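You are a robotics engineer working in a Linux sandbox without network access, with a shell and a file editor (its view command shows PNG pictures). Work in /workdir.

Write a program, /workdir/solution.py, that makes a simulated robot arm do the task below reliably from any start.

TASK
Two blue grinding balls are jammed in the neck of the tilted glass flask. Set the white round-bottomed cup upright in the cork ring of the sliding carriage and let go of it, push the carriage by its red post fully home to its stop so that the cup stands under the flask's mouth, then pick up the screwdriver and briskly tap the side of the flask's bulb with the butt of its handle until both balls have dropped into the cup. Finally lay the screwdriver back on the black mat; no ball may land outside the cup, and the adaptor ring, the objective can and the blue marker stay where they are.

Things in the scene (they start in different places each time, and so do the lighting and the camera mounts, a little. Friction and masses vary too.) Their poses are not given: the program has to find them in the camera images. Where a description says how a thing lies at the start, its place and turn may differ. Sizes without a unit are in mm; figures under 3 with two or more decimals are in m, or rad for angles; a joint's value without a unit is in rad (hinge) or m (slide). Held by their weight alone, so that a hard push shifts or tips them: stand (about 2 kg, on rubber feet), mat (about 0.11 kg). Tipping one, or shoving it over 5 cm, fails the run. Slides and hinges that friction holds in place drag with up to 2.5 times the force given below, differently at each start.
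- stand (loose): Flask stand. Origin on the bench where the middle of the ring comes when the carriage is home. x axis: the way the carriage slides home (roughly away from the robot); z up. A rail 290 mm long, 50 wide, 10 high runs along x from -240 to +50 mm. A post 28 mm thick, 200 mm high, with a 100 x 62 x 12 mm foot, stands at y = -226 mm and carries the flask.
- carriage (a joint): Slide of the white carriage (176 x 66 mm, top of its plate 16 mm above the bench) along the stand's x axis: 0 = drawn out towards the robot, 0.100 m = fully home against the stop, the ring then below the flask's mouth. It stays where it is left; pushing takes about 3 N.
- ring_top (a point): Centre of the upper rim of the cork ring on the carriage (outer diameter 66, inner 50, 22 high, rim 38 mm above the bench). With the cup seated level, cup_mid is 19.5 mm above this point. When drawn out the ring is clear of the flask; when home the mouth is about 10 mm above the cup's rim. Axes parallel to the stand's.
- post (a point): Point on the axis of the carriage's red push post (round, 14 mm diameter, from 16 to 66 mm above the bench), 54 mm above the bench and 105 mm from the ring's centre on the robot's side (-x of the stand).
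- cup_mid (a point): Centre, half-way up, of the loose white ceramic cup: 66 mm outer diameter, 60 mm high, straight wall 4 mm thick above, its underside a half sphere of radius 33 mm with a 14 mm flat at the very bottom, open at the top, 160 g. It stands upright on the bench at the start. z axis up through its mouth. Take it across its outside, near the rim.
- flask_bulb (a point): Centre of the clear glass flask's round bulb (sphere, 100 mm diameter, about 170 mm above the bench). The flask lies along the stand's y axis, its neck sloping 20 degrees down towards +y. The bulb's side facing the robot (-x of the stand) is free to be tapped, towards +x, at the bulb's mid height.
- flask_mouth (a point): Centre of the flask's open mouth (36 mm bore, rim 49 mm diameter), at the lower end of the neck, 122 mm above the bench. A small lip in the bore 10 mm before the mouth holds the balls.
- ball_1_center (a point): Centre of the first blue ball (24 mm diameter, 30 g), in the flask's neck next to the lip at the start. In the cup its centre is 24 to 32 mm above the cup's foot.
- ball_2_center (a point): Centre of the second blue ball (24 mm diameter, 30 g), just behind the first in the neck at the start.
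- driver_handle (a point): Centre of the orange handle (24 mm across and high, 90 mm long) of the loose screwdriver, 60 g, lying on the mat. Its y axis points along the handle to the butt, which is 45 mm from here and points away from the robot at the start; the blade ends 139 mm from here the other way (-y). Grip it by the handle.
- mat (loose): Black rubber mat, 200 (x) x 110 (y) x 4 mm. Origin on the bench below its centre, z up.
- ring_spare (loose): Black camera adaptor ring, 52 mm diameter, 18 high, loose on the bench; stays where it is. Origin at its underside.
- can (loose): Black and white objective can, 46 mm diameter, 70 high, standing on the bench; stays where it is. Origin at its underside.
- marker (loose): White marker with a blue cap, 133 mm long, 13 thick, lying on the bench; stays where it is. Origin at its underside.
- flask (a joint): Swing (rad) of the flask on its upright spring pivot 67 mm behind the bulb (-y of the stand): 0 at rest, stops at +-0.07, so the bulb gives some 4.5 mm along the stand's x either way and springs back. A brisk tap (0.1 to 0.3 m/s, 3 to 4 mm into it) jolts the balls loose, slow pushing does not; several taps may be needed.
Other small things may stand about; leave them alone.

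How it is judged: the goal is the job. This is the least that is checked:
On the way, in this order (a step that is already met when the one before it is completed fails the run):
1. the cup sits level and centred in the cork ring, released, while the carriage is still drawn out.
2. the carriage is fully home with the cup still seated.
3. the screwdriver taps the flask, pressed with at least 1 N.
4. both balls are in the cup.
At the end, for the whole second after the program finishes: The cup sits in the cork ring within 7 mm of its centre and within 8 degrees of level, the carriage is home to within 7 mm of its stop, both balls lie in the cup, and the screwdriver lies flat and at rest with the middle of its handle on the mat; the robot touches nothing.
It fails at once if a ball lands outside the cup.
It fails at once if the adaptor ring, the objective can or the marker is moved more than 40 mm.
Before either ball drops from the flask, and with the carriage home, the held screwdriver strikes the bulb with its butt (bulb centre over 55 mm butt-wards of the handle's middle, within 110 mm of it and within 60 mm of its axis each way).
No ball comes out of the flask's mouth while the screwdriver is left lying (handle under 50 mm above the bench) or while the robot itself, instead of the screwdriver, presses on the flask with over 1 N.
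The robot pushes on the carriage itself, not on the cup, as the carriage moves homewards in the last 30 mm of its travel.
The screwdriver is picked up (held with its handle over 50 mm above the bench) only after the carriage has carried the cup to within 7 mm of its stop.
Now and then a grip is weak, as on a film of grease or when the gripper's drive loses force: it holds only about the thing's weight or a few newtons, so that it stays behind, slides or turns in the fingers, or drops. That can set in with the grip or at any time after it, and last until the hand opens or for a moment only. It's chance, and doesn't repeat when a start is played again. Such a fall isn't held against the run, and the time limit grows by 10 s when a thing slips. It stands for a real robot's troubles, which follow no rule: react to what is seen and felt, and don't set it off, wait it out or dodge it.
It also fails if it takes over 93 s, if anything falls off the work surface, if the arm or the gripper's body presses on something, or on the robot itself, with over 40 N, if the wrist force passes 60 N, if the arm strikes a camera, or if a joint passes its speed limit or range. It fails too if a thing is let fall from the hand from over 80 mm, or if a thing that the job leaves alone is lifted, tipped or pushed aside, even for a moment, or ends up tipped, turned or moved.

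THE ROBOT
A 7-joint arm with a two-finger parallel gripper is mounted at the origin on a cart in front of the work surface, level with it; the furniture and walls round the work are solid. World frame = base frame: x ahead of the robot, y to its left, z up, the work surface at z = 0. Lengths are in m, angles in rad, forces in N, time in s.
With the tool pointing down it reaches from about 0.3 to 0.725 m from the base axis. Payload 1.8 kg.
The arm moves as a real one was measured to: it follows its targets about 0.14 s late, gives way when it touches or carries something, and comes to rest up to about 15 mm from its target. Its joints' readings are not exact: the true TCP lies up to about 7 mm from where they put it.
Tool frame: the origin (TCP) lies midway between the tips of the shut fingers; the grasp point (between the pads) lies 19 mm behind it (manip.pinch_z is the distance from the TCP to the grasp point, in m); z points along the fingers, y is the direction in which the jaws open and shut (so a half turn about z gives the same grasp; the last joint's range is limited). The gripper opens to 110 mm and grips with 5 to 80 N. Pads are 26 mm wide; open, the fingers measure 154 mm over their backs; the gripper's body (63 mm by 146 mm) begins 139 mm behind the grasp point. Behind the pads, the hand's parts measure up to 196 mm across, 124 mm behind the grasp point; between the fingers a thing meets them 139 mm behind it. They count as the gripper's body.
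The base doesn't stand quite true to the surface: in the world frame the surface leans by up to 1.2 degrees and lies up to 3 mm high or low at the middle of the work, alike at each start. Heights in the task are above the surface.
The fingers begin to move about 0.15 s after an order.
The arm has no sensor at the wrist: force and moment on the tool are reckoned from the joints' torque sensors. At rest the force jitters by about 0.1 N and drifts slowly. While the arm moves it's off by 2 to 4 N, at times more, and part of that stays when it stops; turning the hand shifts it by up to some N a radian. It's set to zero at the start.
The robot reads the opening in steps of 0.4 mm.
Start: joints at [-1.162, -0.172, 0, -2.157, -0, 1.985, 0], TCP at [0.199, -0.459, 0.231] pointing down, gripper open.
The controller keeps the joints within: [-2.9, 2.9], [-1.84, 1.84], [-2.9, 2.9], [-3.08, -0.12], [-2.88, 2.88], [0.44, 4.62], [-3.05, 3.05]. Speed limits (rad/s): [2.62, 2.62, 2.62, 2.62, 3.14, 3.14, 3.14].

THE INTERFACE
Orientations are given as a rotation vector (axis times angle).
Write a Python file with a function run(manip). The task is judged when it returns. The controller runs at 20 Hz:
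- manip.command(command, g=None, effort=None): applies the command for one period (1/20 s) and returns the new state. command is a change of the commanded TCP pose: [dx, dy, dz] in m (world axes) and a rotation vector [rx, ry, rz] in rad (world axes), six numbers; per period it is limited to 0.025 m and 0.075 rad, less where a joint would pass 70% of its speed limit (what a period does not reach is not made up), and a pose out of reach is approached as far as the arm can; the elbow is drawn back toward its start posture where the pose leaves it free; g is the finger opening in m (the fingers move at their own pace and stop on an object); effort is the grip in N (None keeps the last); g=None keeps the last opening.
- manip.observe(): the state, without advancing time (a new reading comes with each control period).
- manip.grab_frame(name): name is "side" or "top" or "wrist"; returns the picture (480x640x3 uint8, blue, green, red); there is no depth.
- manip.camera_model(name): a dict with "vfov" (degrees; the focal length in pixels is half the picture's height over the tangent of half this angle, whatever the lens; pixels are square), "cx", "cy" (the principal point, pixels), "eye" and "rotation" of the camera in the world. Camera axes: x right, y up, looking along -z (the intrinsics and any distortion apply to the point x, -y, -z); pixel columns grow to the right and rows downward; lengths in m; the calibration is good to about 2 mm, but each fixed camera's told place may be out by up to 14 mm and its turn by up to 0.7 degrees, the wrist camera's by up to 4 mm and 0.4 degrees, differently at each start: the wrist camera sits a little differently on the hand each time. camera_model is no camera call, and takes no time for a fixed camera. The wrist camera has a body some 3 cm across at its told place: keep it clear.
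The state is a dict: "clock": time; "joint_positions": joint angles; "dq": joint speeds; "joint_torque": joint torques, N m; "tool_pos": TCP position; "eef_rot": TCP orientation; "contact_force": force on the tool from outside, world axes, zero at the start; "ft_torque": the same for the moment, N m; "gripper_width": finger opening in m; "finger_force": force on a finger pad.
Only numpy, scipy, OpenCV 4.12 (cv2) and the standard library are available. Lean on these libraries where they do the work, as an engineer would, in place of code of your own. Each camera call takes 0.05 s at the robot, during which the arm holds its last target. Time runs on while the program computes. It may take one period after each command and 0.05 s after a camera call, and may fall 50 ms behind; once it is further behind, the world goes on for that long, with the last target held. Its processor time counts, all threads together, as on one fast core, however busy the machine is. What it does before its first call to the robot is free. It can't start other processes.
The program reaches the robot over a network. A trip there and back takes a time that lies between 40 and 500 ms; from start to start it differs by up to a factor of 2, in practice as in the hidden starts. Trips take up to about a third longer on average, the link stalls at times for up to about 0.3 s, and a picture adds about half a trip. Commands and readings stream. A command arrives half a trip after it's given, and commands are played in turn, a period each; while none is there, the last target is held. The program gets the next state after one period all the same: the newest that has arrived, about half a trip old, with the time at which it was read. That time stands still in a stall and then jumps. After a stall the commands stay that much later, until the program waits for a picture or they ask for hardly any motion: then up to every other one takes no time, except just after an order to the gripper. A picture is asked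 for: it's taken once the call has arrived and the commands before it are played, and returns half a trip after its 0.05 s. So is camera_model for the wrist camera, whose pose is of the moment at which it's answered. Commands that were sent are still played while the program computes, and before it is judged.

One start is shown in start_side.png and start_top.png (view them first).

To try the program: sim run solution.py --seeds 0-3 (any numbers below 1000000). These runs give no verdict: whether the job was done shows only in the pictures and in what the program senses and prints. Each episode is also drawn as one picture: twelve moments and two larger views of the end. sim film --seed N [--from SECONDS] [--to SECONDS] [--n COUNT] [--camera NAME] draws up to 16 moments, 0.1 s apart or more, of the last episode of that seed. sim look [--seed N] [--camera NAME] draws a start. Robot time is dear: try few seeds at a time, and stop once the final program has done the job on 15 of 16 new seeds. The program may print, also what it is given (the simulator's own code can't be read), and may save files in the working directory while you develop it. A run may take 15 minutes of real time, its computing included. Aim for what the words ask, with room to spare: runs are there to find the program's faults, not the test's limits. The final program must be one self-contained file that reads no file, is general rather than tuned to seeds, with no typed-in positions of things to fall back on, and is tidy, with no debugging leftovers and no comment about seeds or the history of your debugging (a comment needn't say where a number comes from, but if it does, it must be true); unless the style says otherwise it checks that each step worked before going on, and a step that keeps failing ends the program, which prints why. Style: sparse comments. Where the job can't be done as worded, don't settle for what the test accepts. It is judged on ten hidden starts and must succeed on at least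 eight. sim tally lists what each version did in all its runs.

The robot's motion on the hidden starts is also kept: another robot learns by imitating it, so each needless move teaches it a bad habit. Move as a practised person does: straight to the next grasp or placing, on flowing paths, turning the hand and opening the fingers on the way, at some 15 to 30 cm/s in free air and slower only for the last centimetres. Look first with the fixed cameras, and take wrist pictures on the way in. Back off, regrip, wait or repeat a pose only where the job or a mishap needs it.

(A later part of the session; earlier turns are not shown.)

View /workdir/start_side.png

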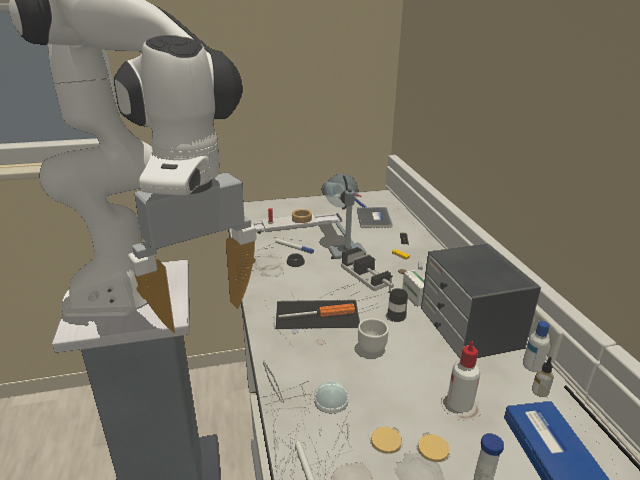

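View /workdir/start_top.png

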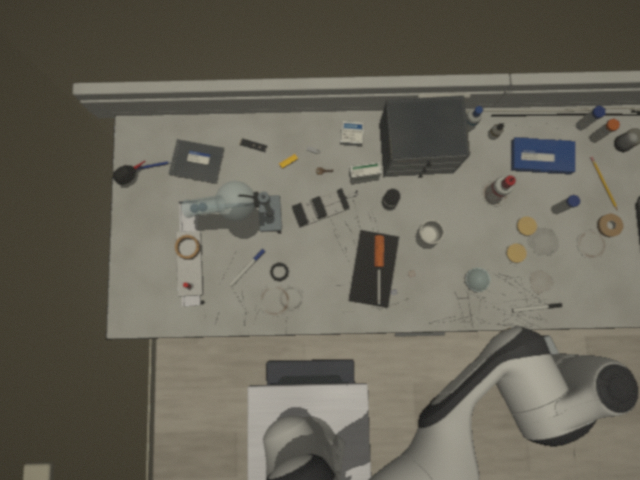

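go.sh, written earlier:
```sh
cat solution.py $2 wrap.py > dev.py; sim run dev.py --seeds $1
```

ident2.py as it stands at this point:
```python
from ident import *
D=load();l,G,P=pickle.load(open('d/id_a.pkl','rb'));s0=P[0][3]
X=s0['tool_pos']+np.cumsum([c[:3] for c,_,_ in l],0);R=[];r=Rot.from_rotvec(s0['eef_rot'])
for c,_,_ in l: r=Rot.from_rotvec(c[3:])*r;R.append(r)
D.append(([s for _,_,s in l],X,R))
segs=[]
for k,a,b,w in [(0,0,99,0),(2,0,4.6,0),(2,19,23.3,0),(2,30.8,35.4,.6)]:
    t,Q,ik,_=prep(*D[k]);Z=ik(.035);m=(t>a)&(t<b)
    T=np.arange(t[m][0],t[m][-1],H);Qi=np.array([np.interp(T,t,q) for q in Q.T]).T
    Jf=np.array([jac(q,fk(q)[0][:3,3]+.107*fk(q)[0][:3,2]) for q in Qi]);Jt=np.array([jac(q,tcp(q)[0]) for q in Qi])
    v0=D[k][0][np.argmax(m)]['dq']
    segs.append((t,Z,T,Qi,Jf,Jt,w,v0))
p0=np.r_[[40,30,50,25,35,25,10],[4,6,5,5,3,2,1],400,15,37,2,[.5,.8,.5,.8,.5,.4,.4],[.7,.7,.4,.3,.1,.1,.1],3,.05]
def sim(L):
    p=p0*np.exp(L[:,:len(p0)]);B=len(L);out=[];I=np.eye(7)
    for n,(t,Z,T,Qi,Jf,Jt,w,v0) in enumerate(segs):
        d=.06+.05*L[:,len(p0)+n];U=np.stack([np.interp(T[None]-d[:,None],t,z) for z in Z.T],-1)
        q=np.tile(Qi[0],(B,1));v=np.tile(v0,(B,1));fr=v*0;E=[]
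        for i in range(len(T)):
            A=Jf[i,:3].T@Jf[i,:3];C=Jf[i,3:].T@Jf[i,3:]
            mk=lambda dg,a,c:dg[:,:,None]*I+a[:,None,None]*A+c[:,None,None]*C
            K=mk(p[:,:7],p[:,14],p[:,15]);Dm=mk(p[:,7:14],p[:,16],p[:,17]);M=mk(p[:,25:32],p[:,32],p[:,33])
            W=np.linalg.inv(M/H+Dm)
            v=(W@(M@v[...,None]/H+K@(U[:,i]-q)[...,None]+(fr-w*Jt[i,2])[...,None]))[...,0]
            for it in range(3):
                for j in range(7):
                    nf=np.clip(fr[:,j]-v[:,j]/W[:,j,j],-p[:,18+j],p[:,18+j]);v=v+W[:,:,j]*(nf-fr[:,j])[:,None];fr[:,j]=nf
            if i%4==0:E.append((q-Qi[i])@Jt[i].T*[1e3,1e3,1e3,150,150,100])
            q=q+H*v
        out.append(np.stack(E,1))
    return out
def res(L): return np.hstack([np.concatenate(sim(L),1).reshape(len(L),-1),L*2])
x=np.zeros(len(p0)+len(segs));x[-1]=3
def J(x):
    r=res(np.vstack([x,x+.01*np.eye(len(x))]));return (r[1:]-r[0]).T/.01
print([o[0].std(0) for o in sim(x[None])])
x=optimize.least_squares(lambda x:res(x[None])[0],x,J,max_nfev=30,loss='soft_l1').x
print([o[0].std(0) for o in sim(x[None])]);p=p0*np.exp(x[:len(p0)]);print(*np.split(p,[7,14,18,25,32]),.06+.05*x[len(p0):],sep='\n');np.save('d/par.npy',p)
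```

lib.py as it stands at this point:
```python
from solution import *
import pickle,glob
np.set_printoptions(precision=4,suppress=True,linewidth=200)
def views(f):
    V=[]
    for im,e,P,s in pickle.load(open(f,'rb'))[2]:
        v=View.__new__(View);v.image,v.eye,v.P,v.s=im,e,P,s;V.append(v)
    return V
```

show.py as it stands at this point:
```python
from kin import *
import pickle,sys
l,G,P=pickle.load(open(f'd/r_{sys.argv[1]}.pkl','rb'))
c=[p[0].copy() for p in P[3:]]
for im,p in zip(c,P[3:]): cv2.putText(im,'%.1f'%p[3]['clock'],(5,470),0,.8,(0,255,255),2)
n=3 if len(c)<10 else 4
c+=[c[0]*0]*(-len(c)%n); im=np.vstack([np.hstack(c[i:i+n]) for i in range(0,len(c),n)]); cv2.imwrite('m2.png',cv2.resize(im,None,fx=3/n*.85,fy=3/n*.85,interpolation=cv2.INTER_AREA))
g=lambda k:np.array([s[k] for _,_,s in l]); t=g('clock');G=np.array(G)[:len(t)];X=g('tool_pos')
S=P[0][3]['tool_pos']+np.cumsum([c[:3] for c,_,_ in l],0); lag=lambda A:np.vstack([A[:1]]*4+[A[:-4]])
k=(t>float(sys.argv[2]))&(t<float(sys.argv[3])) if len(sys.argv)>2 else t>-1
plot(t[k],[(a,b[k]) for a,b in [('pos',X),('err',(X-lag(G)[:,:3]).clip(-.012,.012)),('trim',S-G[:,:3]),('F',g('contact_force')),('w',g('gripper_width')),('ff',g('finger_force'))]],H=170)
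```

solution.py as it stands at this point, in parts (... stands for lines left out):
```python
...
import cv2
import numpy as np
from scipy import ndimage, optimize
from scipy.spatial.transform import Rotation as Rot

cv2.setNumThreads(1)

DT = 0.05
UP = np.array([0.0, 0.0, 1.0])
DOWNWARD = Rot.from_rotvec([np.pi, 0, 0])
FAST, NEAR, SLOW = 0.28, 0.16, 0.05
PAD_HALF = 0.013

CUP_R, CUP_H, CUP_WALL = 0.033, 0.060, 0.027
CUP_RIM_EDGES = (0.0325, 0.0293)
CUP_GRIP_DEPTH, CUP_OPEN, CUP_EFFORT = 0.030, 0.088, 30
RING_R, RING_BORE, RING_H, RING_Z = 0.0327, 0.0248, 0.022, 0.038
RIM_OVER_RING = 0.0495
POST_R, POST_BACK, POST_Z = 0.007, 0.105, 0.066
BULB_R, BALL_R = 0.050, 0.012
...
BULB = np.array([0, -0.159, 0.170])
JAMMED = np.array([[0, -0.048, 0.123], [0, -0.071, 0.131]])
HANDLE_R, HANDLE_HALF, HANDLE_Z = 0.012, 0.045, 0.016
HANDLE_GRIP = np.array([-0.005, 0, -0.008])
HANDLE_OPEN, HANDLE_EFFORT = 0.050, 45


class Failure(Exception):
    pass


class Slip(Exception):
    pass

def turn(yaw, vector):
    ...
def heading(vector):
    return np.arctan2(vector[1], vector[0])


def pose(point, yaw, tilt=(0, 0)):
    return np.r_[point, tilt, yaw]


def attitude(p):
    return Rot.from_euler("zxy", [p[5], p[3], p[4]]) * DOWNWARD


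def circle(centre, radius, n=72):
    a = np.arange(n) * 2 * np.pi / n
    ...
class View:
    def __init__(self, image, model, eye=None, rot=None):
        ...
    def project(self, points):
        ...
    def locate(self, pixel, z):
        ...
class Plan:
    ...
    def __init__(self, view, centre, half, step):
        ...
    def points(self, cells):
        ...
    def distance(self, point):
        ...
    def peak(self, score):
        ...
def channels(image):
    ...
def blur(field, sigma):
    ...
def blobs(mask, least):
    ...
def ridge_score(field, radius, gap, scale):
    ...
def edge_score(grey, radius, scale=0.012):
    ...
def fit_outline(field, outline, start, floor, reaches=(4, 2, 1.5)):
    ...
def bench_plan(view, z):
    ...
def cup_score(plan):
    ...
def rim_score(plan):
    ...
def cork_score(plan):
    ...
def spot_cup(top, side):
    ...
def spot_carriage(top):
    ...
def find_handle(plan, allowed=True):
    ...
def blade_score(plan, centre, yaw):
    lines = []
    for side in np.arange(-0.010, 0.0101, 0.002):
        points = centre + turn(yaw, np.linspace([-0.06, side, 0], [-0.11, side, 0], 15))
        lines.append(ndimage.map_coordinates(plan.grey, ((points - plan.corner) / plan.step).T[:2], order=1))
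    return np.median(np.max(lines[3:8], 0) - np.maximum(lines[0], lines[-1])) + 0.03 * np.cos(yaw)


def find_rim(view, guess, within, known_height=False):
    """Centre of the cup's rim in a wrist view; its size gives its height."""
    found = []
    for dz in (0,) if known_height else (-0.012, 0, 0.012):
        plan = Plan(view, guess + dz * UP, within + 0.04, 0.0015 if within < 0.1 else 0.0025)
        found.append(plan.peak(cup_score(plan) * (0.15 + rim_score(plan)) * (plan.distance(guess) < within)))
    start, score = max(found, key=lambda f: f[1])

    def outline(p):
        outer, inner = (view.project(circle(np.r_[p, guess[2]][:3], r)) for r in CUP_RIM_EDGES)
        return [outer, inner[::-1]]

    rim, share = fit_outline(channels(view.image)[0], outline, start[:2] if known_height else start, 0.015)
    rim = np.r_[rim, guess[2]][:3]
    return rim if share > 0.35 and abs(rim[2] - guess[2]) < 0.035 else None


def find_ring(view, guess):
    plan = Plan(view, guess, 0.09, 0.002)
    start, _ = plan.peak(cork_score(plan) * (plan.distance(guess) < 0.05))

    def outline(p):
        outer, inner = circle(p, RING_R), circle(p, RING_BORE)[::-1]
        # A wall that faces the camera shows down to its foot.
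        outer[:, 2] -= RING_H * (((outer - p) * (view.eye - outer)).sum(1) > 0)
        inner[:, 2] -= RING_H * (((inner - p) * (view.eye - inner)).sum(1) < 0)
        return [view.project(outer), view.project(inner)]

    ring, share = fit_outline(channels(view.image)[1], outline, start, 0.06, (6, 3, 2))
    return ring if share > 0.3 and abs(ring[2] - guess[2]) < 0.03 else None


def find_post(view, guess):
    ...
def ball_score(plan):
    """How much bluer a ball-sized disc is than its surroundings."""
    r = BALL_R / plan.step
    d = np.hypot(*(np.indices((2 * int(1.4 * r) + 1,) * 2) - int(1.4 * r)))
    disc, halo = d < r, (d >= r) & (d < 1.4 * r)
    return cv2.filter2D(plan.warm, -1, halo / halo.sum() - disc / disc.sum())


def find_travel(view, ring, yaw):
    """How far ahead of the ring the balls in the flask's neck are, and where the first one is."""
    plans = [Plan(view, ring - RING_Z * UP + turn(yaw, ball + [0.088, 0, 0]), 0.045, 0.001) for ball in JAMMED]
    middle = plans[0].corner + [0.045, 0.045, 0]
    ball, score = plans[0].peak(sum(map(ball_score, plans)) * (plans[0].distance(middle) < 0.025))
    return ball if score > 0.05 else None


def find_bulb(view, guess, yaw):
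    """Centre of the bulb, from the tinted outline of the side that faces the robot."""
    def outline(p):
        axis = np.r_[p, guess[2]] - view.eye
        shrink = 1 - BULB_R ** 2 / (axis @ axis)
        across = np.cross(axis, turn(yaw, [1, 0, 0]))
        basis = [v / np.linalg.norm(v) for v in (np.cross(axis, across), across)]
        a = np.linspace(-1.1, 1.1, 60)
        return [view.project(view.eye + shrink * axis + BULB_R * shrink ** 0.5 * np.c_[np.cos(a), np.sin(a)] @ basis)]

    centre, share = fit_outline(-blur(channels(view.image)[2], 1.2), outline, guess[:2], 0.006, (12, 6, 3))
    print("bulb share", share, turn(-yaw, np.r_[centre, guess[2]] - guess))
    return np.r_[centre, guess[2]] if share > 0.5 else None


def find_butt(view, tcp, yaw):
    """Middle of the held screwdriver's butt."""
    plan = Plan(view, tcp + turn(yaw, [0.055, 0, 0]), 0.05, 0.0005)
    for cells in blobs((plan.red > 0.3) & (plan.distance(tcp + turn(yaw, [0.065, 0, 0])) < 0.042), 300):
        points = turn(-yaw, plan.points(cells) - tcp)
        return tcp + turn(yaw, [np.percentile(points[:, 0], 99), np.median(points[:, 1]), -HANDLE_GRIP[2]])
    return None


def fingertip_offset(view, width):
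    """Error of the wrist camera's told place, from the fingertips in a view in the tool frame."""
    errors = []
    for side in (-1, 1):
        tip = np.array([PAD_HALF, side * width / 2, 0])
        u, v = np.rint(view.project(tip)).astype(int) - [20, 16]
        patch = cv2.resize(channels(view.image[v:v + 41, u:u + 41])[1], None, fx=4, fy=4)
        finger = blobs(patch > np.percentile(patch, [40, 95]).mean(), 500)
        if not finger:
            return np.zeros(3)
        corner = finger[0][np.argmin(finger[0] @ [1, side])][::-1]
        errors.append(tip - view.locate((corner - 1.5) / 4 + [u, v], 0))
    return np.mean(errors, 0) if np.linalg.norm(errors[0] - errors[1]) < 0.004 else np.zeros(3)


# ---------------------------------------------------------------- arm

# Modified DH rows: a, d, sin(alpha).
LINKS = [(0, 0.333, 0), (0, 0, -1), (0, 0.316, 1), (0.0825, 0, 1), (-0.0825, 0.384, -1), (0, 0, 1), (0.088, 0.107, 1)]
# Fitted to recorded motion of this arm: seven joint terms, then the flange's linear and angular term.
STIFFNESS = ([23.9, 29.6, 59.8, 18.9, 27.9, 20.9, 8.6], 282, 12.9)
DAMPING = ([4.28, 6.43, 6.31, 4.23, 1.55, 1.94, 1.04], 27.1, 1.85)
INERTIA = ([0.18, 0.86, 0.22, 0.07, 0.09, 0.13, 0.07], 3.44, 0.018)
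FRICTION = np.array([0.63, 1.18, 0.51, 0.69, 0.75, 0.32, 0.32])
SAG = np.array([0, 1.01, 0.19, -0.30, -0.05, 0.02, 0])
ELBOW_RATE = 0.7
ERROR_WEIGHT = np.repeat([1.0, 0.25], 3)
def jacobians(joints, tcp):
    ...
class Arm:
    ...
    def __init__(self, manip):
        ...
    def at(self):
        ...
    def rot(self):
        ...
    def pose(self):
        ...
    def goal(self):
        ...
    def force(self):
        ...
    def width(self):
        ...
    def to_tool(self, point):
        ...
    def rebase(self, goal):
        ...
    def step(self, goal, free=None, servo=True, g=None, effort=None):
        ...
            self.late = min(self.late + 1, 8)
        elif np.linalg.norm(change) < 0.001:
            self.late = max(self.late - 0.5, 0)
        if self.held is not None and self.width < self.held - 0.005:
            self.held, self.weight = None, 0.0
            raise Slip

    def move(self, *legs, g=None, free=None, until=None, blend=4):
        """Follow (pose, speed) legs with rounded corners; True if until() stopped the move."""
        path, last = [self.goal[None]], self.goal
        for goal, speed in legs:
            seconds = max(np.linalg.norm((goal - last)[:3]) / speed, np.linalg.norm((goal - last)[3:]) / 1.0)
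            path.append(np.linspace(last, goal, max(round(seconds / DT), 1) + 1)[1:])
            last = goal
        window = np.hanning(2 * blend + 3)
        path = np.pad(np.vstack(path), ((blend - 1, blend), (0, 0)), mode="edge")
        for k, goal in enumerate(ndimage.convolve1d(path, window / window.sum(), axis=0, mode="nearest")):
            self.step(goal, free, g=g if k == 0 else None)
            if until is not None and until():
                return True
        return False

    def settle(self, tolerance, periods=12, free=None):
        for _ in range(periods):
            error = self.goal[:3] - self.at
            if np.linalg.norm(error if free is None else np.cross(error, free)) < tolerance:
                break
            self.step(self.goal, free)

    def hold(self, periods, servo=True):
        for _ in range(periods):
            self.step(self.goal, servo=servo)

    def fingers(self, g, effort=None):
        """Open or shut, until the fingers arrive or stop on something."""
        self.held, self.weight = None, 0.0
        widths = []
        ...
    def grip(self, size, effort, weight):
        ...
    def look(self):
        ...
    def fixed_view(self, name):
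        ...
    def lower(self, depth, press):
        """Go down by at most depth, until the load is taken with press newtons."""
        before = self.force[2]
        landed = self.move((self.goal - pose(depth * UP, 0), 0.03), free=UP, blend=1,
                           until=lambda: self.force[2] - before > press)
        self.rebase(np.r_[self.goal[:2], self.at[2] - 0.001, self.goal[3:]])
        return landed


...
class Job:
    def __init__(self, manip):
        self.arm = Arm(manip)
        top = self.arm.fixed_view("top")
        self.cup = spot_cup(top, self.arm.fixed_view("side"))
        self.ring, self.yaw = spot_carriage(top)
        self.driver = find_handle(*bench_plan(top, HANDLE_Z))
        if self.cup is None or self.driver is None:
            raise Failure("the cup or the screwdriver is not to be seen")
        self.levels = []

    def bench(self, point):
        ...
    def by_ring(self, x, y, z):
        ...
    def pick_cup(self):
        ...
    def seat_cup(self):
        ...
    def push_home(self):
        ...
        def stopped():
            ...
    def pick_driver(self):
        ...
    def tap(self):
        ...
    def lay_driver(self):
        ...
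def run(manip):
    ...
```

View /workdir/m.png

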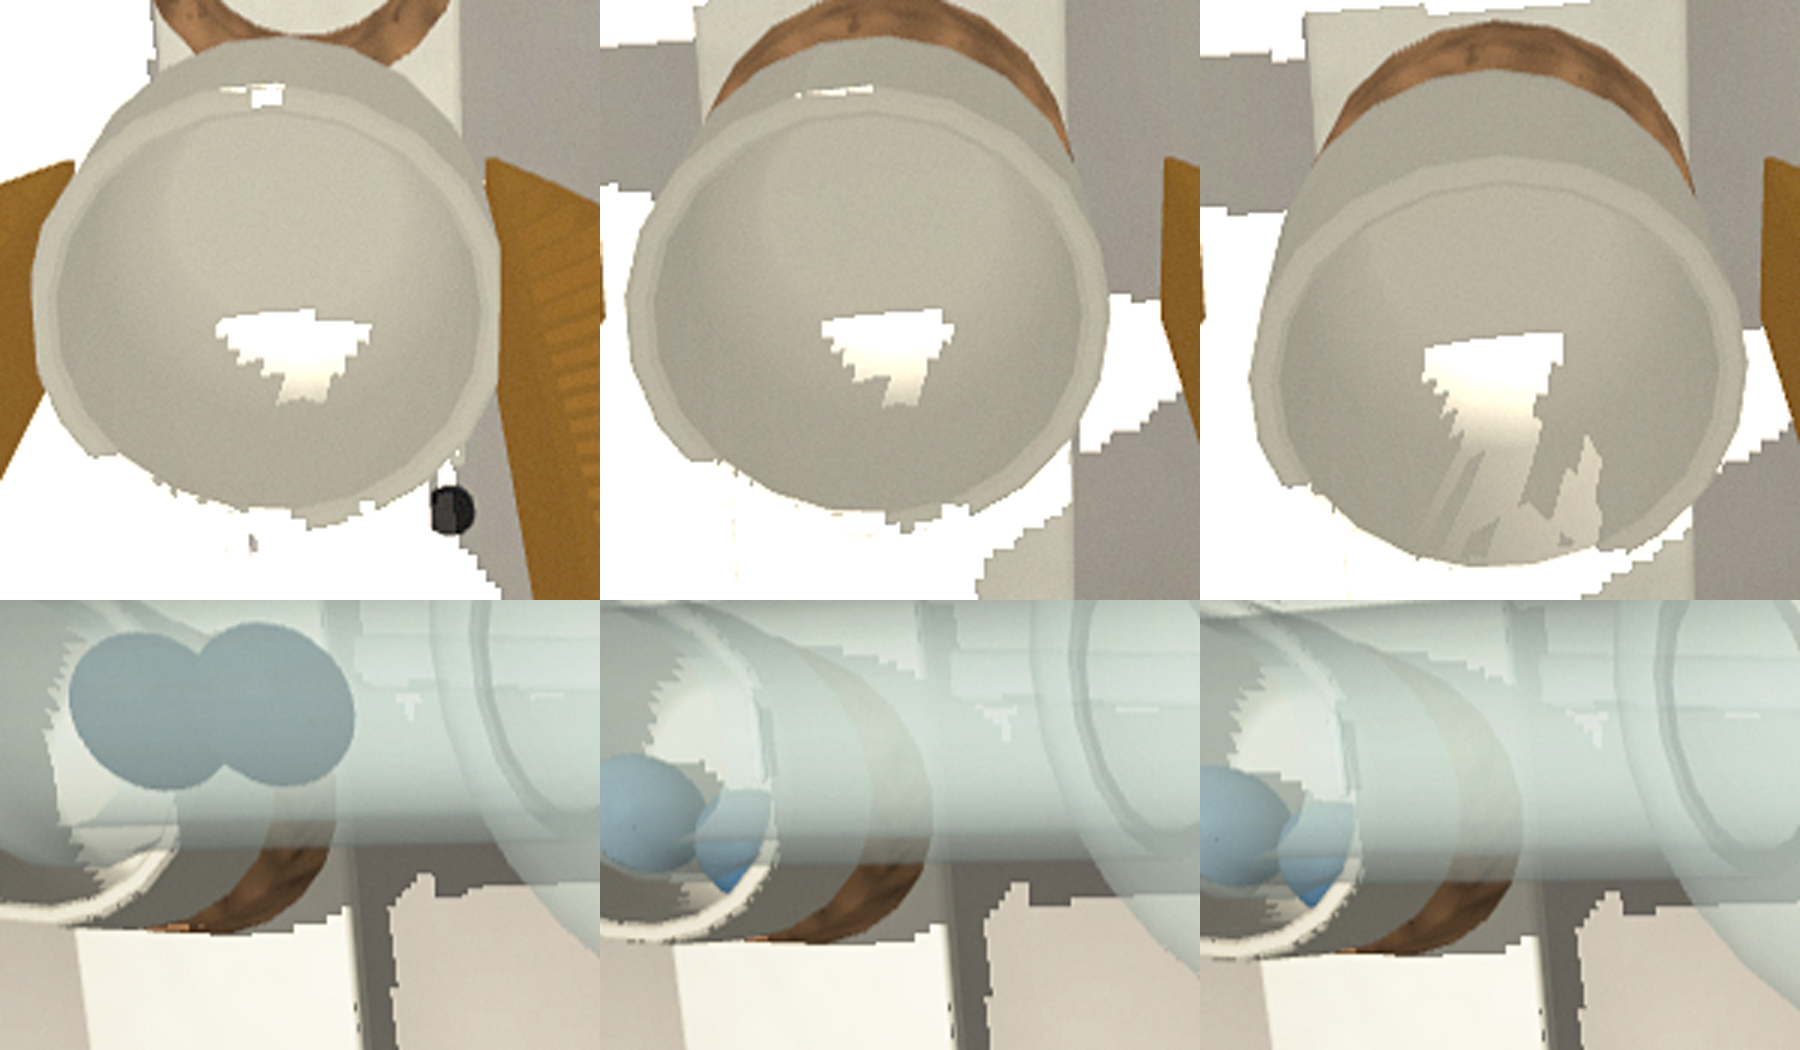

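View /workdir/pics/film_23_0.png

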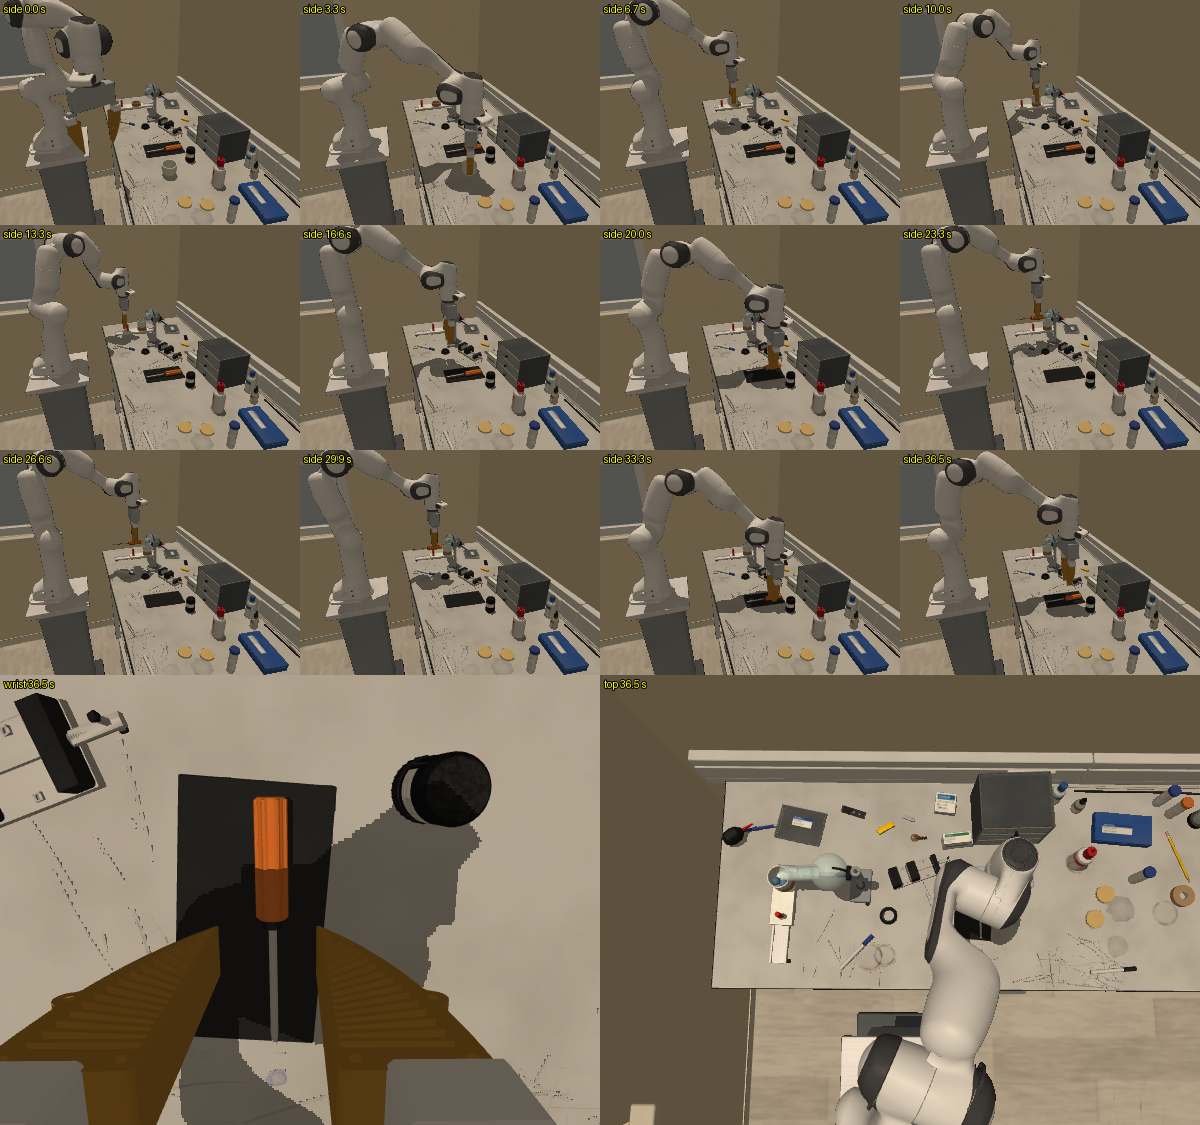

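```bash
cd /workdir; cat > job_new.txt <<'E'
# ---------------------------------------------------------------- job

class Job:
    def __init__(self, manip):
        self.arm = Arm(manip)
        top = self.arm.fixed_view("top")
        self.cup = spot_cup(top, self.arm.fixed_view("side"))
        self.ring, self.yaw = spot_carriage(top)
        self.driver = find_handle(*bench_plan(top, HANDLE_Z))
        if self.cup is None or self.driver is None:
            raise Failure("the cup or the screwdriver is not to be seen")
        self.travel = TRAVEL
        self.levels = {}
        self.rest = None
        self.blue = None

    @property
    def along(self):
        return turn(self.yaw, [1, 0, 0])

    def stand(self, x, y, z):
        """A pose in the stand's frame."""
        return pose(self.ring + turn(self.yaw, [x + self.travel, y, z - RING_Z]), self.yaw)

    def in_stand(self, points):
        return turn(-self.yaw, points - self.stand(0, 0, 0)[:3])

    def on_bench(self, point, height):
        """The point at this height over the bench, whose lean is known from what was measured on it."""
        level = np.interp(point[1], *zip(*sorted(self.levels.values()))) if self.levels else 0.0
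        return np.r_[point[:2], level + height]

    def route(self, start, end):
        """Legs from start to end that pass in front of the flask."""
        a, b = sorted((self.in_stand(start[:3]), self.in_stand(end[:3])), key=lambda p: p[1])
        x, y = FLASK_CORNER
        if a[1] < y < b[1]:
            crossing = a + (b - a) * (y - a[1]) / (b[1] - a[1])
            if crossing[0] > x:
                return [(self.stand(x, y, crossing[2]), FAST), (end, FAST)]
        return [(end, FAST)]

    def go_over(self, end, g=None):
        """Rise clear of the things on the bench, then travel to end."""
        start = self.arm.goal.copy()
        start[2] = max(start[2], self.on_bench(start, CARRY_Z)[2])
        rise = [(start, 0.22)] if start[2] > self.arm.goal[2] + 0.02 else []
        self.arm.move(*rise, *self.route(start, end), g=g)

    def clear(self, p):
        """Whether fingers, hand and camera keep clear of the flask on the way down to pose p."""
        hand = np.array([[0, y, z, r] for z, r, span in ((-0.04, 0.018, 0.05), (-0.10, 0.022, 0.055), (-0.17, 0.04, 0.065))
                         for y in (-span, 0, span)] + [[*self.arm.camera_at, 0.035]])
        parts = self.in_stand(p[:3] + attitude(p).apply(hand[:, :3]))
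        offsets = parts[:, None] - FLASK_SPHERES[:, :3]
        offsets[..., 2] = offsets[..., 2].clip(0)
        return (np.linalg.norm(offsets, axis=2) > hand[:, 3:] + FLASK_SPHERES[:, 3]).all()

    def take(self, grasp, size, effort, weight):
        arm, back = self.arm, attitude(grasp).apply(-UP)
        idle = arm.force
        if arm.move((shift(grasp, 0.06 * back), NEAR), (shift(grasp, 0.02 * back), 0.14), (grasp, SLOW),
                    until=lambda: np.linalg.norm(arm.force - idle) > 12):
            arm.rebase(arm.pose)
        arm.settle(0.002)
        arm.grip(size, effort, weight)

    def survey(self):
        """Get out of the fixed cameras' way."""
        self.go_over(self.arm.start)
        return self.arm.fixed_view("top")

    # ---- cup

    def sight_cup(self, fallen):
        """Bring the wrist camera over the cup; returns the rim's centre once the cup stands still."""
        arm = self.arm
        for _ in range(4):
            self.go_over(self.view_pose(self.cup, heading(self.cup) / 2, 0.04), g=CUP_OPEN)
            rim = find_rim(arm.look(), self.cup, 0.16 if fallen else 0.07)
            for _ in range(10 if fallen and rim is not None else 0):
                arm.hold(3)
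                last, rim = rim, find_rim(arm.look(), rim, 0.07)
                if rim is None or np.linalg.norm((rim - last)[:2]) < 0.001:
                    break
            if rim is not None and np.linalg.norm((rim - self.cup)[:2]) < 0.07:
                return rim
            self.cup = rim if rim is not None else spot_cup(self.survey(), arm.fixed_view("side"))
            if self.cup is None:
                break
        raise Failure("the cup is not to be found upright on the bench")

    def view_pose(self, point, yaw, behind):
        low = pose(self.on_bench(point, CARRY_Z) + turn(yaw, [-behind, 0, 0]), yaw)
        while not self.clear(low):
            low = shift(low, -0.02 * self.along)
        return low

    def pick_cup(self, fallen):
        rim = self.sight_cup(fallen)
        self.levels.setdefault("cup", (rim[1], rim[2] - CUP_H))
        grasps = [pose(rim - CUP_GRIP_DEPTH * UP, self.arm.goal[5] + a) for a in (0, 0.5, -0.5, 1, -1, 1.5, -1.5)]
        grasp = next(filter(self.clear, grasps), None)
        if grasp is None:
            raise Failure("the cup stands too close to the flask to be taken")
        self.take(grasp, 2 * CUP_R, CUP_EFFORT, CUP_WEIGHT)

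    def place_cup(self):
        arm = self.arm
        self.go_over(self.stand(-self.travel - 0.045, 0, 0.125))
        view = arm.look()
        ring = find_ring(view, self.ring)
        if ring is None:
            raise Failure("the wrist camera does not see the cork ring")
        self.ring = ring
        self.levels["ring"] = (ring[1], ring[2] - RING_Z)
        rim = find_rim(view, arm.at + (CUP_GRIP_DEPTH - 0.006) * UP, 0.02)
        held = CUP_GRIP_DEPTH * UP if rim is None else arm.to_tool(rim) * [1, -1, -1]
        seat = pose(ring + RIM_OVER_RING * UP - turn(self.yaw, held), self.yaw)
        arm.move((shift(seat, 0.035 * UP), NEAR), (shift(seat, 0.005 * UP), SLOW))
        arm.settle(0.0008, free=UP)
        arm.lower(0.025, 3.5)
        print("seat", ring, held, arm.pose - seat)  # DBG
        arm.fingers(CUP_OPEN)

    def seat_cup(self):
        arm, axis = self.arm, None
        for attempt in range(TRIES):
            try:
                if axis is None:
                    self.pick_cup(fallen=attempt > 0)
                else:
                    tilt = np.clip([-np.arcsin(axis[1]), np.arcsin(axis[0])], -0.4, [0.4, 0.2])
                    middle = self.ring + (RIM_OVER_RING - CUP_GRIP_DEPTH) * UP
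                    arm.move((pose(middle, self.yaw, tilt), SLOW))
                    arm.settle(0.002)
                    arm.grip(2 * CUP_R, CUP_EFFORT, CUP_WEIGHT)
                self.place_cup()
            except Slip:
                print("the cup slipped from the fingers")
                self.cup, axis = self.on_bench(arm.at, CUP_H), None
                arm.brake()
                continue
            arm.hold(2)
            view = arm.look()
            axis = find_cup_axis(view, self.ring)
            print("axis", axis)  # DBG
            if axis is None:
                self.cup = self.on_bench(self.ring, CUP_H)
            elif axis[2] > np.cos(LEVEL):
                balls = find_balls(view, [self.stand(*ball)[:3] for ball in JAMMED])
                if balls is None:
                    raise Failure("the balls are not to be seen in the flask")
                return balls
            print("the cup does not sit level in the ring")
        raise Failure("the cup could not be seated")

    # ---- carriage

    def sight_post(self, x):
        view = self.arm.look()
        post = find_post(view, self.stand(x - POST_BACK, 0, POST_Z)[:3])
        if post is None:
            raise Failure("the wrist camera does not see the red post")
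        return post, view

    def push_home(self, balls):
        arm, touch = self.arm, -POST_BACK - POST_R - PAD_HALF
        arm.move((self.stand(touch - self.travel - 0.025, 0, PUSH_Z + 0.012), 0.18))
        arm.step(arm.goal, g=PUSH_GAP)
        self.yaw = heading(self.ring - self.sight_post(-self.travel)[0])
        left = self.travel = (balls - self.ring) @ self.along
        for _ in range(3):
            trail, idle = [], arm.force

            def stopped():
                clock, x = arm.state["clock"], self.in_stand(arm.at)[0] - touch
                trail.append((clock, x))
                stalled = x > -0.005 and x - np.interp(clock - 0.2, *zip(*trail)) < 0.001
                return stalled or (idle - arm.force) @ self.along > 15

            legs = [(-left - 0.008, 0.08), (-left + 0.004, 0.05), (max(-0.004, 0.005 - left), 0.10), (0.05, 0.04)]
            arm.move(*((self.stand(touch + x, 0, PUSH_Z), speed) for x, speed in legs), free=self.along, until=stopped)
            arm.rebase(pose(arm.at, self.yaw))
            post, view = self.sight_post(self.in_stand(arm.at)[0] - touch)
            left = -self.in_stand(post)[0] - POST_BACK
            print("travel", round(self.travel, 4), "left", round(left, 4), self.in_stand(balls), "axis", find_cup_axis(view, self.stand(-left, 0, RING_Z)[:3]))  # DBG
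            if left < 0.004:
                self.travel -= left
                return
        raise Failure("the carriage does not go home")

    # ---- screwdriver

    def sight_driver(self, fallen):
        arm = self.arm
        for _ in range(4):
            guess = self.on_bench(self.driver[0], HANDLE_Z)
            if fallen:
                self.go_over(self.view_pose(guess, np.clip(self.driver[1], -2, 2), 0.055), g=HANDLE_OPEN)
                arm.hold(4)
            found = self.see_handle(guess)
            if found is not None and np.linalg.norm(found[0] - guess) < 0.07:
                return found
            self.driver, fallen = found or find_handle(*bench_plan(self.survey(), HANDLE_Z)), True
            if self.driver is None:
                break
        raise Failure("the screwdriver is not to be found")

    def see_handle(self, guess):
        view = self.arm.look()
        view.image = without_fingers(view, self.arm)
        return find_handle(Plan(view, guess, 0.17, 0.001))

    def leave_carriage(self):
        back = shift(self.arm.goal, turn(self.yaw, [-0.025, 0, 0.02]))
        high = shift(back, turn(self.yaw, [-0.005, -0.03, 0.07]))
        over = self.view_pose(*self.driver, 0.055)
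        self.arm.move((back, NEAR), (high, FAST), *self.route(high, over), g=HANDLE_OPEN, g_after=0.5)

    def pick_driver(self, fallen):
        centre, yaw = self.driver = self.sight_driver(fallen)
        point = centre + turn(yaw, HANDLE_GRIP)
        if self.rest is None:
            self.rest = pose(point, yaw)
        elif np.linalg.norm(point - self.rest[:3]) > 0.05:
            point = point - MAT_H * UP
        leans = [-lean * np.array([-self.along[1], self.along[0]]) for lean in (0, 0.2, 0.4, 0.6)]
        grasp = next(filter(self.clear, (pose(point, yaw, tilt) for tilt in leans)), None)
        if grasp is None or abs(yaw - heading(point)) > 2.7:
            raise Failure("the screwdriver lies where the hand cannot take it")
        self.take(grasp, 2 * HANDLE_R, HANDLE_EFFORT, DRIVER_WEIGHT)
        if grasp[3:5].any():
            # A slanting grip is no good for tapping: take it afresh from the mat.
            self.arm.move((shift(grasp, attitude(grasp).apply(-0.12 * UP)), NEAR))
            self.lay_driver(askew=True)
            self.pick_driver(fallen=False)

    def lay_driver(self, askew=False):
        """Lay the screwdriver where it was found; True if it is then seen lying there."""
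        arm, rest = self.arm, self.rest
        arc = [(-0.10, 0.16), (-0.045, 0.115), (-0.01, 0.05)] if askew else [(0, 0.115), (0, 0.03)]
        high, *down = (shift(rest, turn(rest[5], [x, 0, z])) for x, z in arc)
        down = [(p, 0.1 if askew else 0.2) for p in down] + [(shift(rest, 0.004 * UP), SLOW)]
        if askew:
            # Held lightly, it turns flat as it meets the mat.
            arm.move(*self.route(arm.goal, high))
            arm.step(arm.goal, g=0.0, effort=LIGHT_EFFORT)
            idle = arm.force
            if arm.move(*down, until=lambda: np.linalg.norm(arm.force - idle) > 12):
                arm.rebase(arm.pose)
        else:
            arm.move(*self.route(arm.goal, high), *down)
            arm.lower(0.014, 2.5)
        arm.fingers(HANDLE_OPEN)
        centre = rest[:3] - turn(rest[5], HANDLE_GRIP)
        arm.move((shift(arm.goal, 0.04 * UP), NEAR), (self.view_pose(centre, rest[5], 0.055), FAST))
        found = self.see_handle(centre)
        self.driver = found or (centre, rest[5])
        print("laid", found and found[0] - centre)  # DBG
        return found is not None and np.linalg.norm(found[0] - centre) < 0.02

    def stroke(self, start):
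        """One tap from start; returns how far the hand went."""
        arm, lead = self.arm, self.arm.goal - start
        reach = {}
        for k, x in enumerate(STROKE):
            arm.step(shift(start, x * self.along) + lead * max(0, 1 - (k + 1) / 5), servo=False)
            reach[arm.state["clock"]] = (arm.at - start[:3]) @ self.along
        arm.hold(9)
        return max(reach.values()) if len(reach) == len(STROKE) else None

    def tap(self):
        """Tap until the neck is empty; False if the screwdriver has shifted too far in the fingers."""
        arm = self.arm
        bulb = self.stand(*BULB)[:3]
        gap = TAP_GAP
        self.go_over(pose(bulb - (BULB_R + gap + BUTT_AHEAD) * self.along + HANDLE_GRIP[2] * UP, self.yaw))
        for taps in range(MAX_TAPS + 1):
            view = arm.look()
            if not self.balls_in_neck(view):
                return True
            butt = find_butt(view, arm.at, self.yaw)
            print("butt", butt is not None and arm.to_tool(butt))  # DBG
            if butt is None or np.linalg.norm(arm.to_tool(butt) - [BUTT_AHEAD, 0, HANDLE_GRIP[2]]) > 0.015:
                return False
            if taps == MAX_TAPS:
                break
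            seen = find_bulb(view, bulb, self.yaw)
            bulb = bulb if seen is None else seen
            start = pose(bulb - (BULB_R + gap) * self.along - (butt - arm.at), self.yaw)
            if np.linalg.norm(start - arm.goal) > 0.006:
                arm.move((start, SLOW), blend=2)
            reach = self.stroke(start)
            print("gap", round(gap, 4), "depth", reach and round(reach - gap, 4))  # DBG
            if reach is not None:
                gap += np.clip(reach - gap - TAP_DEPTH - 0.0003 * taps, -0.002, 0.002)
            gap = max(gap, TAP_GAP - 0.006)
        raise Failure("the balls do not come loose")

    def balls_in_neck(self, view):
        warm = blur(channels(view.image)[1], 1.5)

        def region(points):
            hull = cv2.convexHull(np.rint(view.project(points)).astype(np.int32))
            return cv2.fillConvexPoly(np.zeros(warm.shape, np.uint8), hull, 1) > 0

        first, second = (self.stand(*ball)[:3] for ball in JAMMED)
        neck = region(np.vstack([circle(first, BALL_R), circle(second, BALL_R)]))
        cup = region(circle(self.stand(0, 0, RING_Z + RIM_OVER_RING)[:3], CUP_R))
        blueness = np.median(warm[region(circle(second + 1.1 * (second - first), 0.008))]) - warm
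        if self.blue is None:
            self.blue = 0.55 * np.median(blueness[neck])
        blue = blueness > self.blue
        print("blue", round(float(self.blue), 3), (blue & neck & ~cup).sum(), (blue & cup).sum())  # DBG
        if (blue & neck & ~cup).sum() > 60:
            return True
        if (blue & cup).sum() < 100:
            raise Failure("the flask is empty, but no ball shows in the cup")
        return False

    def free_balls(self):
        arm, fallen, emptied = self.arm, False, False
        self.leave_carriage()
        for _ in range(TRIES):
            try:
                self.pick_driver(fallen)
                fallen = False
                if emptied:
                    self.go_over(shift(arm.goal, 0.12 * UP))
                else:
                    emptied = self.tap()
                if self.lay_driver(askew=not emptied) and emptied:
                    return
                print("the screwdriver shifted in the fingers")
            except Slip:
                print("the screwdriver slipped from the fingers")
                self.driver, fallen = (arm.at, arm.pose[5]), True
                arm.brake()
        raise Failure("the screwdriver keeps slipping")


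def run(manip):
    try:
        job = Job(manip)
        balls = job.seat_cup()
        job.push_home(balls)
        job.free_balls()
        print("done")
    except Failure as failure:
        print("stopped:", failure)
E
python3 - <<'E'
s=open('solution.py').read()
s=s[:s.index('# '+'-'*64+' job')]+open('job_new.txt').read()
def between(a,b,new):
    global s
    i=s.index(a);j=s.index(b,i);s=s[:i]+new+s[j:]
between("FAST, NEAR","class Failure",'''FAST, NEAR, SLOW = 0.28, 0.16, 0.07
CARRY_Z = 0.13
PAD_HALF = 0.013
TRIES = 5

CUP_R, CUP_H, CUP_WALL_H, CUP_WEIGHT = 0.033, 0.060, 0.027, 1.6
RIM_INNER, RIM_OUTER = 0.0290, 0.0325
CUP_GRIP_DEPTH, CUP_OPEN, CUP_EFFORT = 0.030, 0.088, 30
LEVEL = np.radians(5.5)
RING_R, RING_BORE, RING_H, RING_Z = 0.0327, 0.0248, 0.022, 0.038
RIM_OVER_RING = 0.0495
POST_R, POST_BACK, POST_Z = 0.007, 0.105, 0.066
TRAVEL, PUSH_Z, PUSH_GAP = 0.100, 0.036, 0.005

# The flask, in the stand's frame.
BULB_R, BALL_R = 0.050, 0.012
BULB = np.array([0, -0.159, 0.170])
JAMMED = np.array([[0, -0.047, 0.123], [0, -0.070, 0.131]])
FLASK_SPHERES = np.array([[*BULB, BULB_R], [0, -0.04, 0.125, 0.027], [0, -0.085, 0.143, 0.027], [0, -0.226, 0.19, 0.03]])
FLASK_CORNER = (-0.15, -0.25)

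HANDLE_R, HANDLE_Z, MAT_H, DRIVER_WEIGHT = 0.012, 0.016, 0.004, 0.6
HANDLE_GRIP = np.array([-0.010, 0, -0.008])
BUTT_AHEAD = 0.051
HANDLE_OPEN, HANDLE_EFFORT, LIGHT_EFFORT = 0.050, 45, 6
STROKE = np.array([0.2, 0.6, 2, 5, 10, 17, 25, 25, 16, 10, 5, 2, 0]) / 1000
TAP_GAP, TAP_DEPTH, MAX_TAPS = 0.023, 0.0037, 10


''')
s=s.replace('''def attitude(p):''','''def shift(p, vector):
    return np.r_[p[:3] + vector, p[3:]]


def attitude(p):''')
between("def find_rim","def find_ring",'''def grid(*axes):
    return np.stack(np.meshgrid(*axes), -1).reshape(-1, len(axes))


def match_rim(view, rims, trials):
    """The parameters whose rim, as rims(params) gives centres and attitudes, fits the picture best."""
    grey = channels(view.image)[0]
    best = np.zeros(trials.shape[1])
    for scale, margin in ((1, 0.0011), (0.3, 0.0006)):
        params = best + scale * trials
        centres, frames = rims(params)
        spokes = circle(0, 1, 40) @ np.swapaxes(frames, -1, -2)
        radii = np.add.outer([RIM_INNER, RIM_OUTER], [-margin, margin]).ravel()
        pixels = (view.project(centres[:, None] + r * spokes).astype(np.float32) for r in radii)
        a, b, c, d = (cv2.remap(grey, at, None, cv2.INTER_LINEAR) for at in pixels)
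        # The rim is brighter than the inside; what lies outside it may be either.
        score = (np.tanh((b - a) / 0.05) + 0.7 * np.tanh(abs(c - d) / 0.05) - 0.5 * np.tanh(abs(b - c) / 0.1)).mean(1)
        best = np.average(params, axis=0, weights=np.exp((score - score.max()) / 0.015))
    print("  rim score", round(float(score.max()), 2))  # DBG
    return best, score.max()


def find_rim(view, guess, within):
    """Centre of the upright cup's rim in a wrist view; its apparent size gives its height."""
    found = []
    for dz in (-0.012, 0, 0.012):
        plan = Plan(view, guess + dz * UP, within + 0.04, 0.002)
        found.append(plan.peak(cup_score(plan) * (0.15 + rim_score(plan)) * (plan.distance(guess) < within)))
    start = max(found, key=lambda f: f[1])[0]
    ray = (start - view.eye) / (start - view.eye)[2]
    start = start + ray * (guess[2] - start[2])
    basis = np.array([[1, 0, 0], [0, 1, 0], ray])
    across = np.linspace(-0.004, 0.004, 9)
    best, score = match_rim(view, lambda p: (start + p @ basis, np.eye(3)), grid(across, across, 5 * across))
    return start + best @ basis if score > 0.5 else None


def find_cup_axis(view, ring):
    """Axis of the cup that lies in the ring, where it can only turn about the centre of its round bottom."""
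    def rims(tilts):
        frames = Rot.from_rotvec(np.insert(tilts, 2, 0, axis=-1)).as_matrix()
        return ring + (RIM_OVER_RING - CUP_WALL_H) * UP + CUP_WALL_H * frames[..., 2], frames

    tilts = np.linspace(-0.6, 0.6, 31)
    best, score = match_rim(view, rims, grid(tilts, tilts))
    return rims(best)[1][:, 2] if score > 0.3 else None


''')
between("def find_travel","def find_bulb",'''def find_balls(view, guesses):
    """Centre of the first of the two balls in the flask's neck."""
    plans = [Plan(view, guess, 0.055, 0.001) for guess in guesses]
    ball, score = plans[0].peak(sum(map(ball_score, plans)) * (plans[0].distance(guesses[0]) < 0.038))
    print("  ball score", round(float(score), 2))  # DBG
    return ball if score > 0.05 else None


''')
s=s.replace('''guess[2]] - guess))\n''','''guess[2]] - guess))  # DBG\n''')
between("def find_butt","def fingertip_offset",'''def find_butt(view, tcp, yaw):
    """Middle of the held screwdriver's butt; the handle's apparent width gives its height."""
    ahead = tcp + turn(yaw, [0.065, 0, 0])
    plan = Plan(view, ahead, 0.045, 0.0004)
    near = plan.distance(ahead) < 0.045
    dull, orange = np.percentile(plan.red[near], [50, 98])
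    for cells in blobs((plan.red > max((dull + orange) / 2, dull + 0.12)) & near, 1500):
        x, y, _ = turn(-yaw, plan.points(cells) - tcp).T
        end = np.percentile(x, 99)
        width = np.sum(abs(x - end + 0.013) < 0.006) * plan.step ** 2 / 0.012
        ray = tcp + turn(yaw, [end, np.median(y), 0]) - view.eye
        z = view.eye[2] + ray[2] * 2 * HANDLE_R / max(width, 0.01)
        # The outline's far end is the butt's lower edge.
        return np.r_[(view.eye + ray * (z - 0.008 - view.eye[2]) / ray[2])[:2], z]
    return None


def without_fingers(view, arm):
    """The wrist picture with the fingers, which are nearly the handle's colour, painted grey."""
    image = view.image.copy()
    for side in (-1, 1):
        corners = [[x * half, side * (arm.width / 2 + y), z] for x in (-1, 1)
                   for z, half, thick in ((0.002, 0.015, 0.004), (-0.05, 0.019, 0.028), (-0.12, 0.022, 0.045))
                   for y in (-0.002, thick)]
        pixels = np.rint(view.project(arm.at + arm.rot.apply(corners))).astype(np.int32)
        cv2.fillConvexPoly(image, cv2.convexHull(pixels), (90, 90, 90))
    return image


''')
s=s.replace("def move(self, *legs, g=None, free","def move(self, *legs, g=None, g_after=0.0, free").replace("self.step(goal, free, g=g if k == 0 else None)","self.step(goal, free, g=g if k == round(g_after / DT) else None)")
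s=s.replace('''    def settle(self''','''    def brake(self):
        speed = self.goal - self.goals[-2]
        for share in (0.8, 0.6, 0.4, 0.2, 0):
            self.step(self.goal + share * speed)

    def settle(self''')
s=s.replace("""    def hold(self, periods, servo=True):
        for _ in range(periods):
            self.step(self.goal, servo=servo)""","""    def hold(self, periods):
        for _ in range(periods):
            self.step(self.goal)""")
s=s.replace("(self.goal - pose(depth * UP, 0), 0.03)","(shift(self.goal, -depth * UP), 0.025)")
open('work.py','w').write(s)
E
sed -i 's/cat solution.py/cat work.py/' go.sh; sed -i 's/from solution/from work/' lib.py; sed -i 's/\[A\[:1\]\]\*4+\[A\[:-4\]\]/[A[:1]]*3+[A[:-3]]/' show.py
python3 - <<'E'
from lib import *
import time,types
for f in ('d/r_3075775.pkl','d/id_a.pkl'):
    V=views(f);t=time.time()
    print(find_rim(V[3],np.array([.4875,-.41,.06]),.07),time.time()-t);ring=find_ring(V[4],np.array([.52,.3425,.038]))
    print(ring,find_rim(V[4],V[4].s['tool_pos']+.024*UP,.02)-V[4].s['tool_pos']);t=time.time();print(find_cup_axis(V[5],ring),time.time()-t,find_cup_axis(V[7],ring+turn(-.035,[.0838,0,0])))
    print(find_butt(V[9],V[9].s['tool_pos'],-.035)-V[9].s['tool_pos'])
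s=V[8].s;cv2.imwrite('m.png',without_fingers(V[8],types.SimpleNamespace(at=s['tool_pos'],rot=Rot.from_rotvec(s['eef_rot']),width=s['gripper_width'])))
E
```

View /workdir/m.png

```text
  rim score 1.47
[ 0.4905 -0.4148  0.0578] 0.027387142181396484
  rim score 1.36
[0.5136 0.3431 0.0491] [ 0.0005 -0.0009  0.0325]
  rim score 1.3
  rim score 0.6
[-0.0023 -0.0401  0.9992] 0.013473033905029297 [-0.0455 -0.0253  0.9986]
[ 0.0457 -0.0008  0.007 ]
  rim score 1.44
[ 0.4904 -0.4145  0.0576] 0.023352861404418945
  rim score 1.25
[0.5136 0.3434 0.0484] [ 0.0001 -0.0009  0.034 ]
  rim score 1.24
  rim score 0.59
[-0.1194 -0.1163  0.986 ] 0.015774965286254883 [-0.1765 -0.1296  0.9757]
[ 0.0439 -0.0007  0.0067]
```

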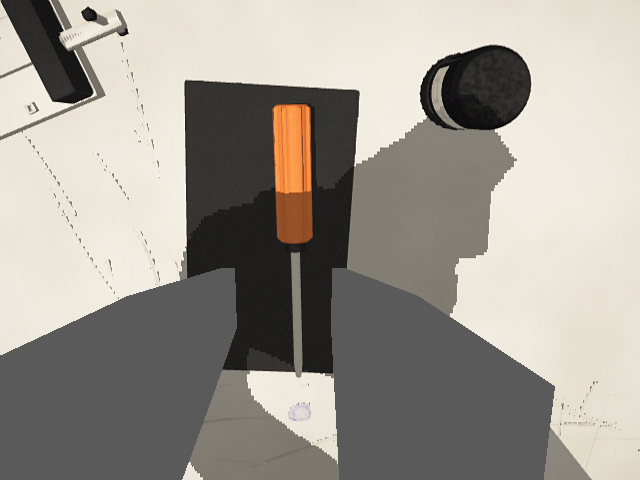

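```bash
cd /workdir; sed -i 's/np.array(\[-0.010, 0, -0.008\])/np.array([-0.010, 0, -0.009])/' work.py; sh go.sh 1-4
```

```text
seed 1: ran (29.77 s, 0.05 s of it while the program computed)
  peaks (forces smoothed over 0.04 s; joint_speed as a share of its limit): {'wrist_N': 12.08, 'joint_speed': 0.36}
  printed:
      rim score 1.38
      rim score 1.4
    seat [0.5411 0.3076 0.0473] [ 0.0006 -0.0007  0.0315] [ 0.0002  0.      0.0014 -0.0029 -0.0001 -0.0028]
      rim score 1.33
    axis [-0.0247  0.0088  0.9997]
      ball score 0.16
      rim score 0.63
    travel 0.0835 left -0.002 [ 0.     -0.0453  0.123 ] axis [-0.0581  0.0092  0.9983]
    blue 0.05 2242 1895
    butt [ 0.0516 -0.001  -0.002 ]
    bulb share 0.9666666666666667 [-0.0033  0.002   0.    ]
    gap 0.023 depth 0.0035
    blue 0.05 0 1420
    laid [0.0007 0.001  0.    ]
    done
    id 2975053
seed 2: ran (29.05 s, 0.05 s of it while the program computed)
  peaks (forces smoothed over 0.04 s; joint_speed as a share of its limit): {'wrist_N': 10.55, 'joint_speed': 0.27}
  printed:
      rim score 1.46
      rim score 1.36
    seat [0.5223 0.375  0.0478] [ 0.0001 -0.0001  0.0292] [-0.      0.0001  0.0002 -0.0008  0.0014 -0.0018]
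      rim score 1.35
    axis [-0.0151  0.0003  0.9999]
      ball score 0.16
      rim score 0.63
    travel 0.0874 left -0.0014 [ 0.     -0.0443  0.123 ] axis [-0.0485  0.028   0.9984]
    blue 0.042 2388 1763
    butt [ 0.0508 -0.0011 -0.0035]
    bulb share 0.8833333333333333 [-0.0009  0.0023  0.    ]
    gap 0.023 depth 0.0027
    blue 0.042 0 1766
    laid [0.0006 0.0014 0.    ]
    done
    id 2906324
seed 3: ran (29.77 s, 0.05 s of it while the program computed)
  peaks (forces smoothed over 0.04 s; joint_speed as a share of its limit): {'wrist_N': 12.25, 'joint_speed': 0.35}
  printed:
      rim score 1.5
      rim score 1.35
    seat [0.4949 0.3389 0.0487] [ 0.001  -0.0009  0.0305] [ 0.0012 -0.0007  0.002  -0.0018 -0.0014  0.0015]
      rim score 1.3
    axis [ 0.0168 -0.0919  0.9956]
      ball score 0.16
      rim score 0.53
    travel 0.0907 left -0.0023 [-0.     -0.0485  0.123 ] axis [-0.0366 -0.1363  0.99  ]
    blue 0.048 2527 1587
    butt [ 0.0515 -0.0006 -0.0067]
    bulb share 1.0 [-0.0043 -0.0008  0.    ]
    gap 0.023 depth 0.0024
    blue 0.048 0 1833
    laid [0.0005 0.0025 0.    ]
    done
    id 3049801
seed 4: ran (29.89 s, 0.05 s of it while the program computed)
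  peaks (forces smoothed over 0.04 s; joint_speed as a share of its limit): {'wrist_N': 9.44, 'joint_speed': 0.27}
  printed:
      rim score 1.29
      rim score 1.38
    seat [0.5488 0.3383 0.0447] [ 0.001  -0.0001  0.0341] [ 0.0007 -0.0002  0.0016 -0.0008 -0.0005 -0.0021]
      rim score 1.25
    axis [-0.0056  0.0009  1.    ]
      ball score 0.17
      rim score 0.53
    travel 0.0815 left -0.001 [ 0.     -0.0453  0.123 ] axis [-0.0476  0.0214  0.9986]
    blue 0.044 2134 1793
    butt [ 0.0518 -0.0009 -0.0027]
    bulb share 0.9833333333333333 [-0.0013  0.0024  0.    ]
    gap 0.023 depth 0.0028
    blue 0.044 0 1651
    laid [ 0.0011  0.0014 -0.    ]
    done
    id 3013649
seed 1 drawn, picture: /workdir/pics/film_27_1.png
seed 2 drawn, picture: /workdir/pics/film_27_2.png
seed 3 drawn, picture: /workdir/pics/film_27_3.png
seed 4 drawn, picture: /workdir/pics/film_27_4.png
4 run
```

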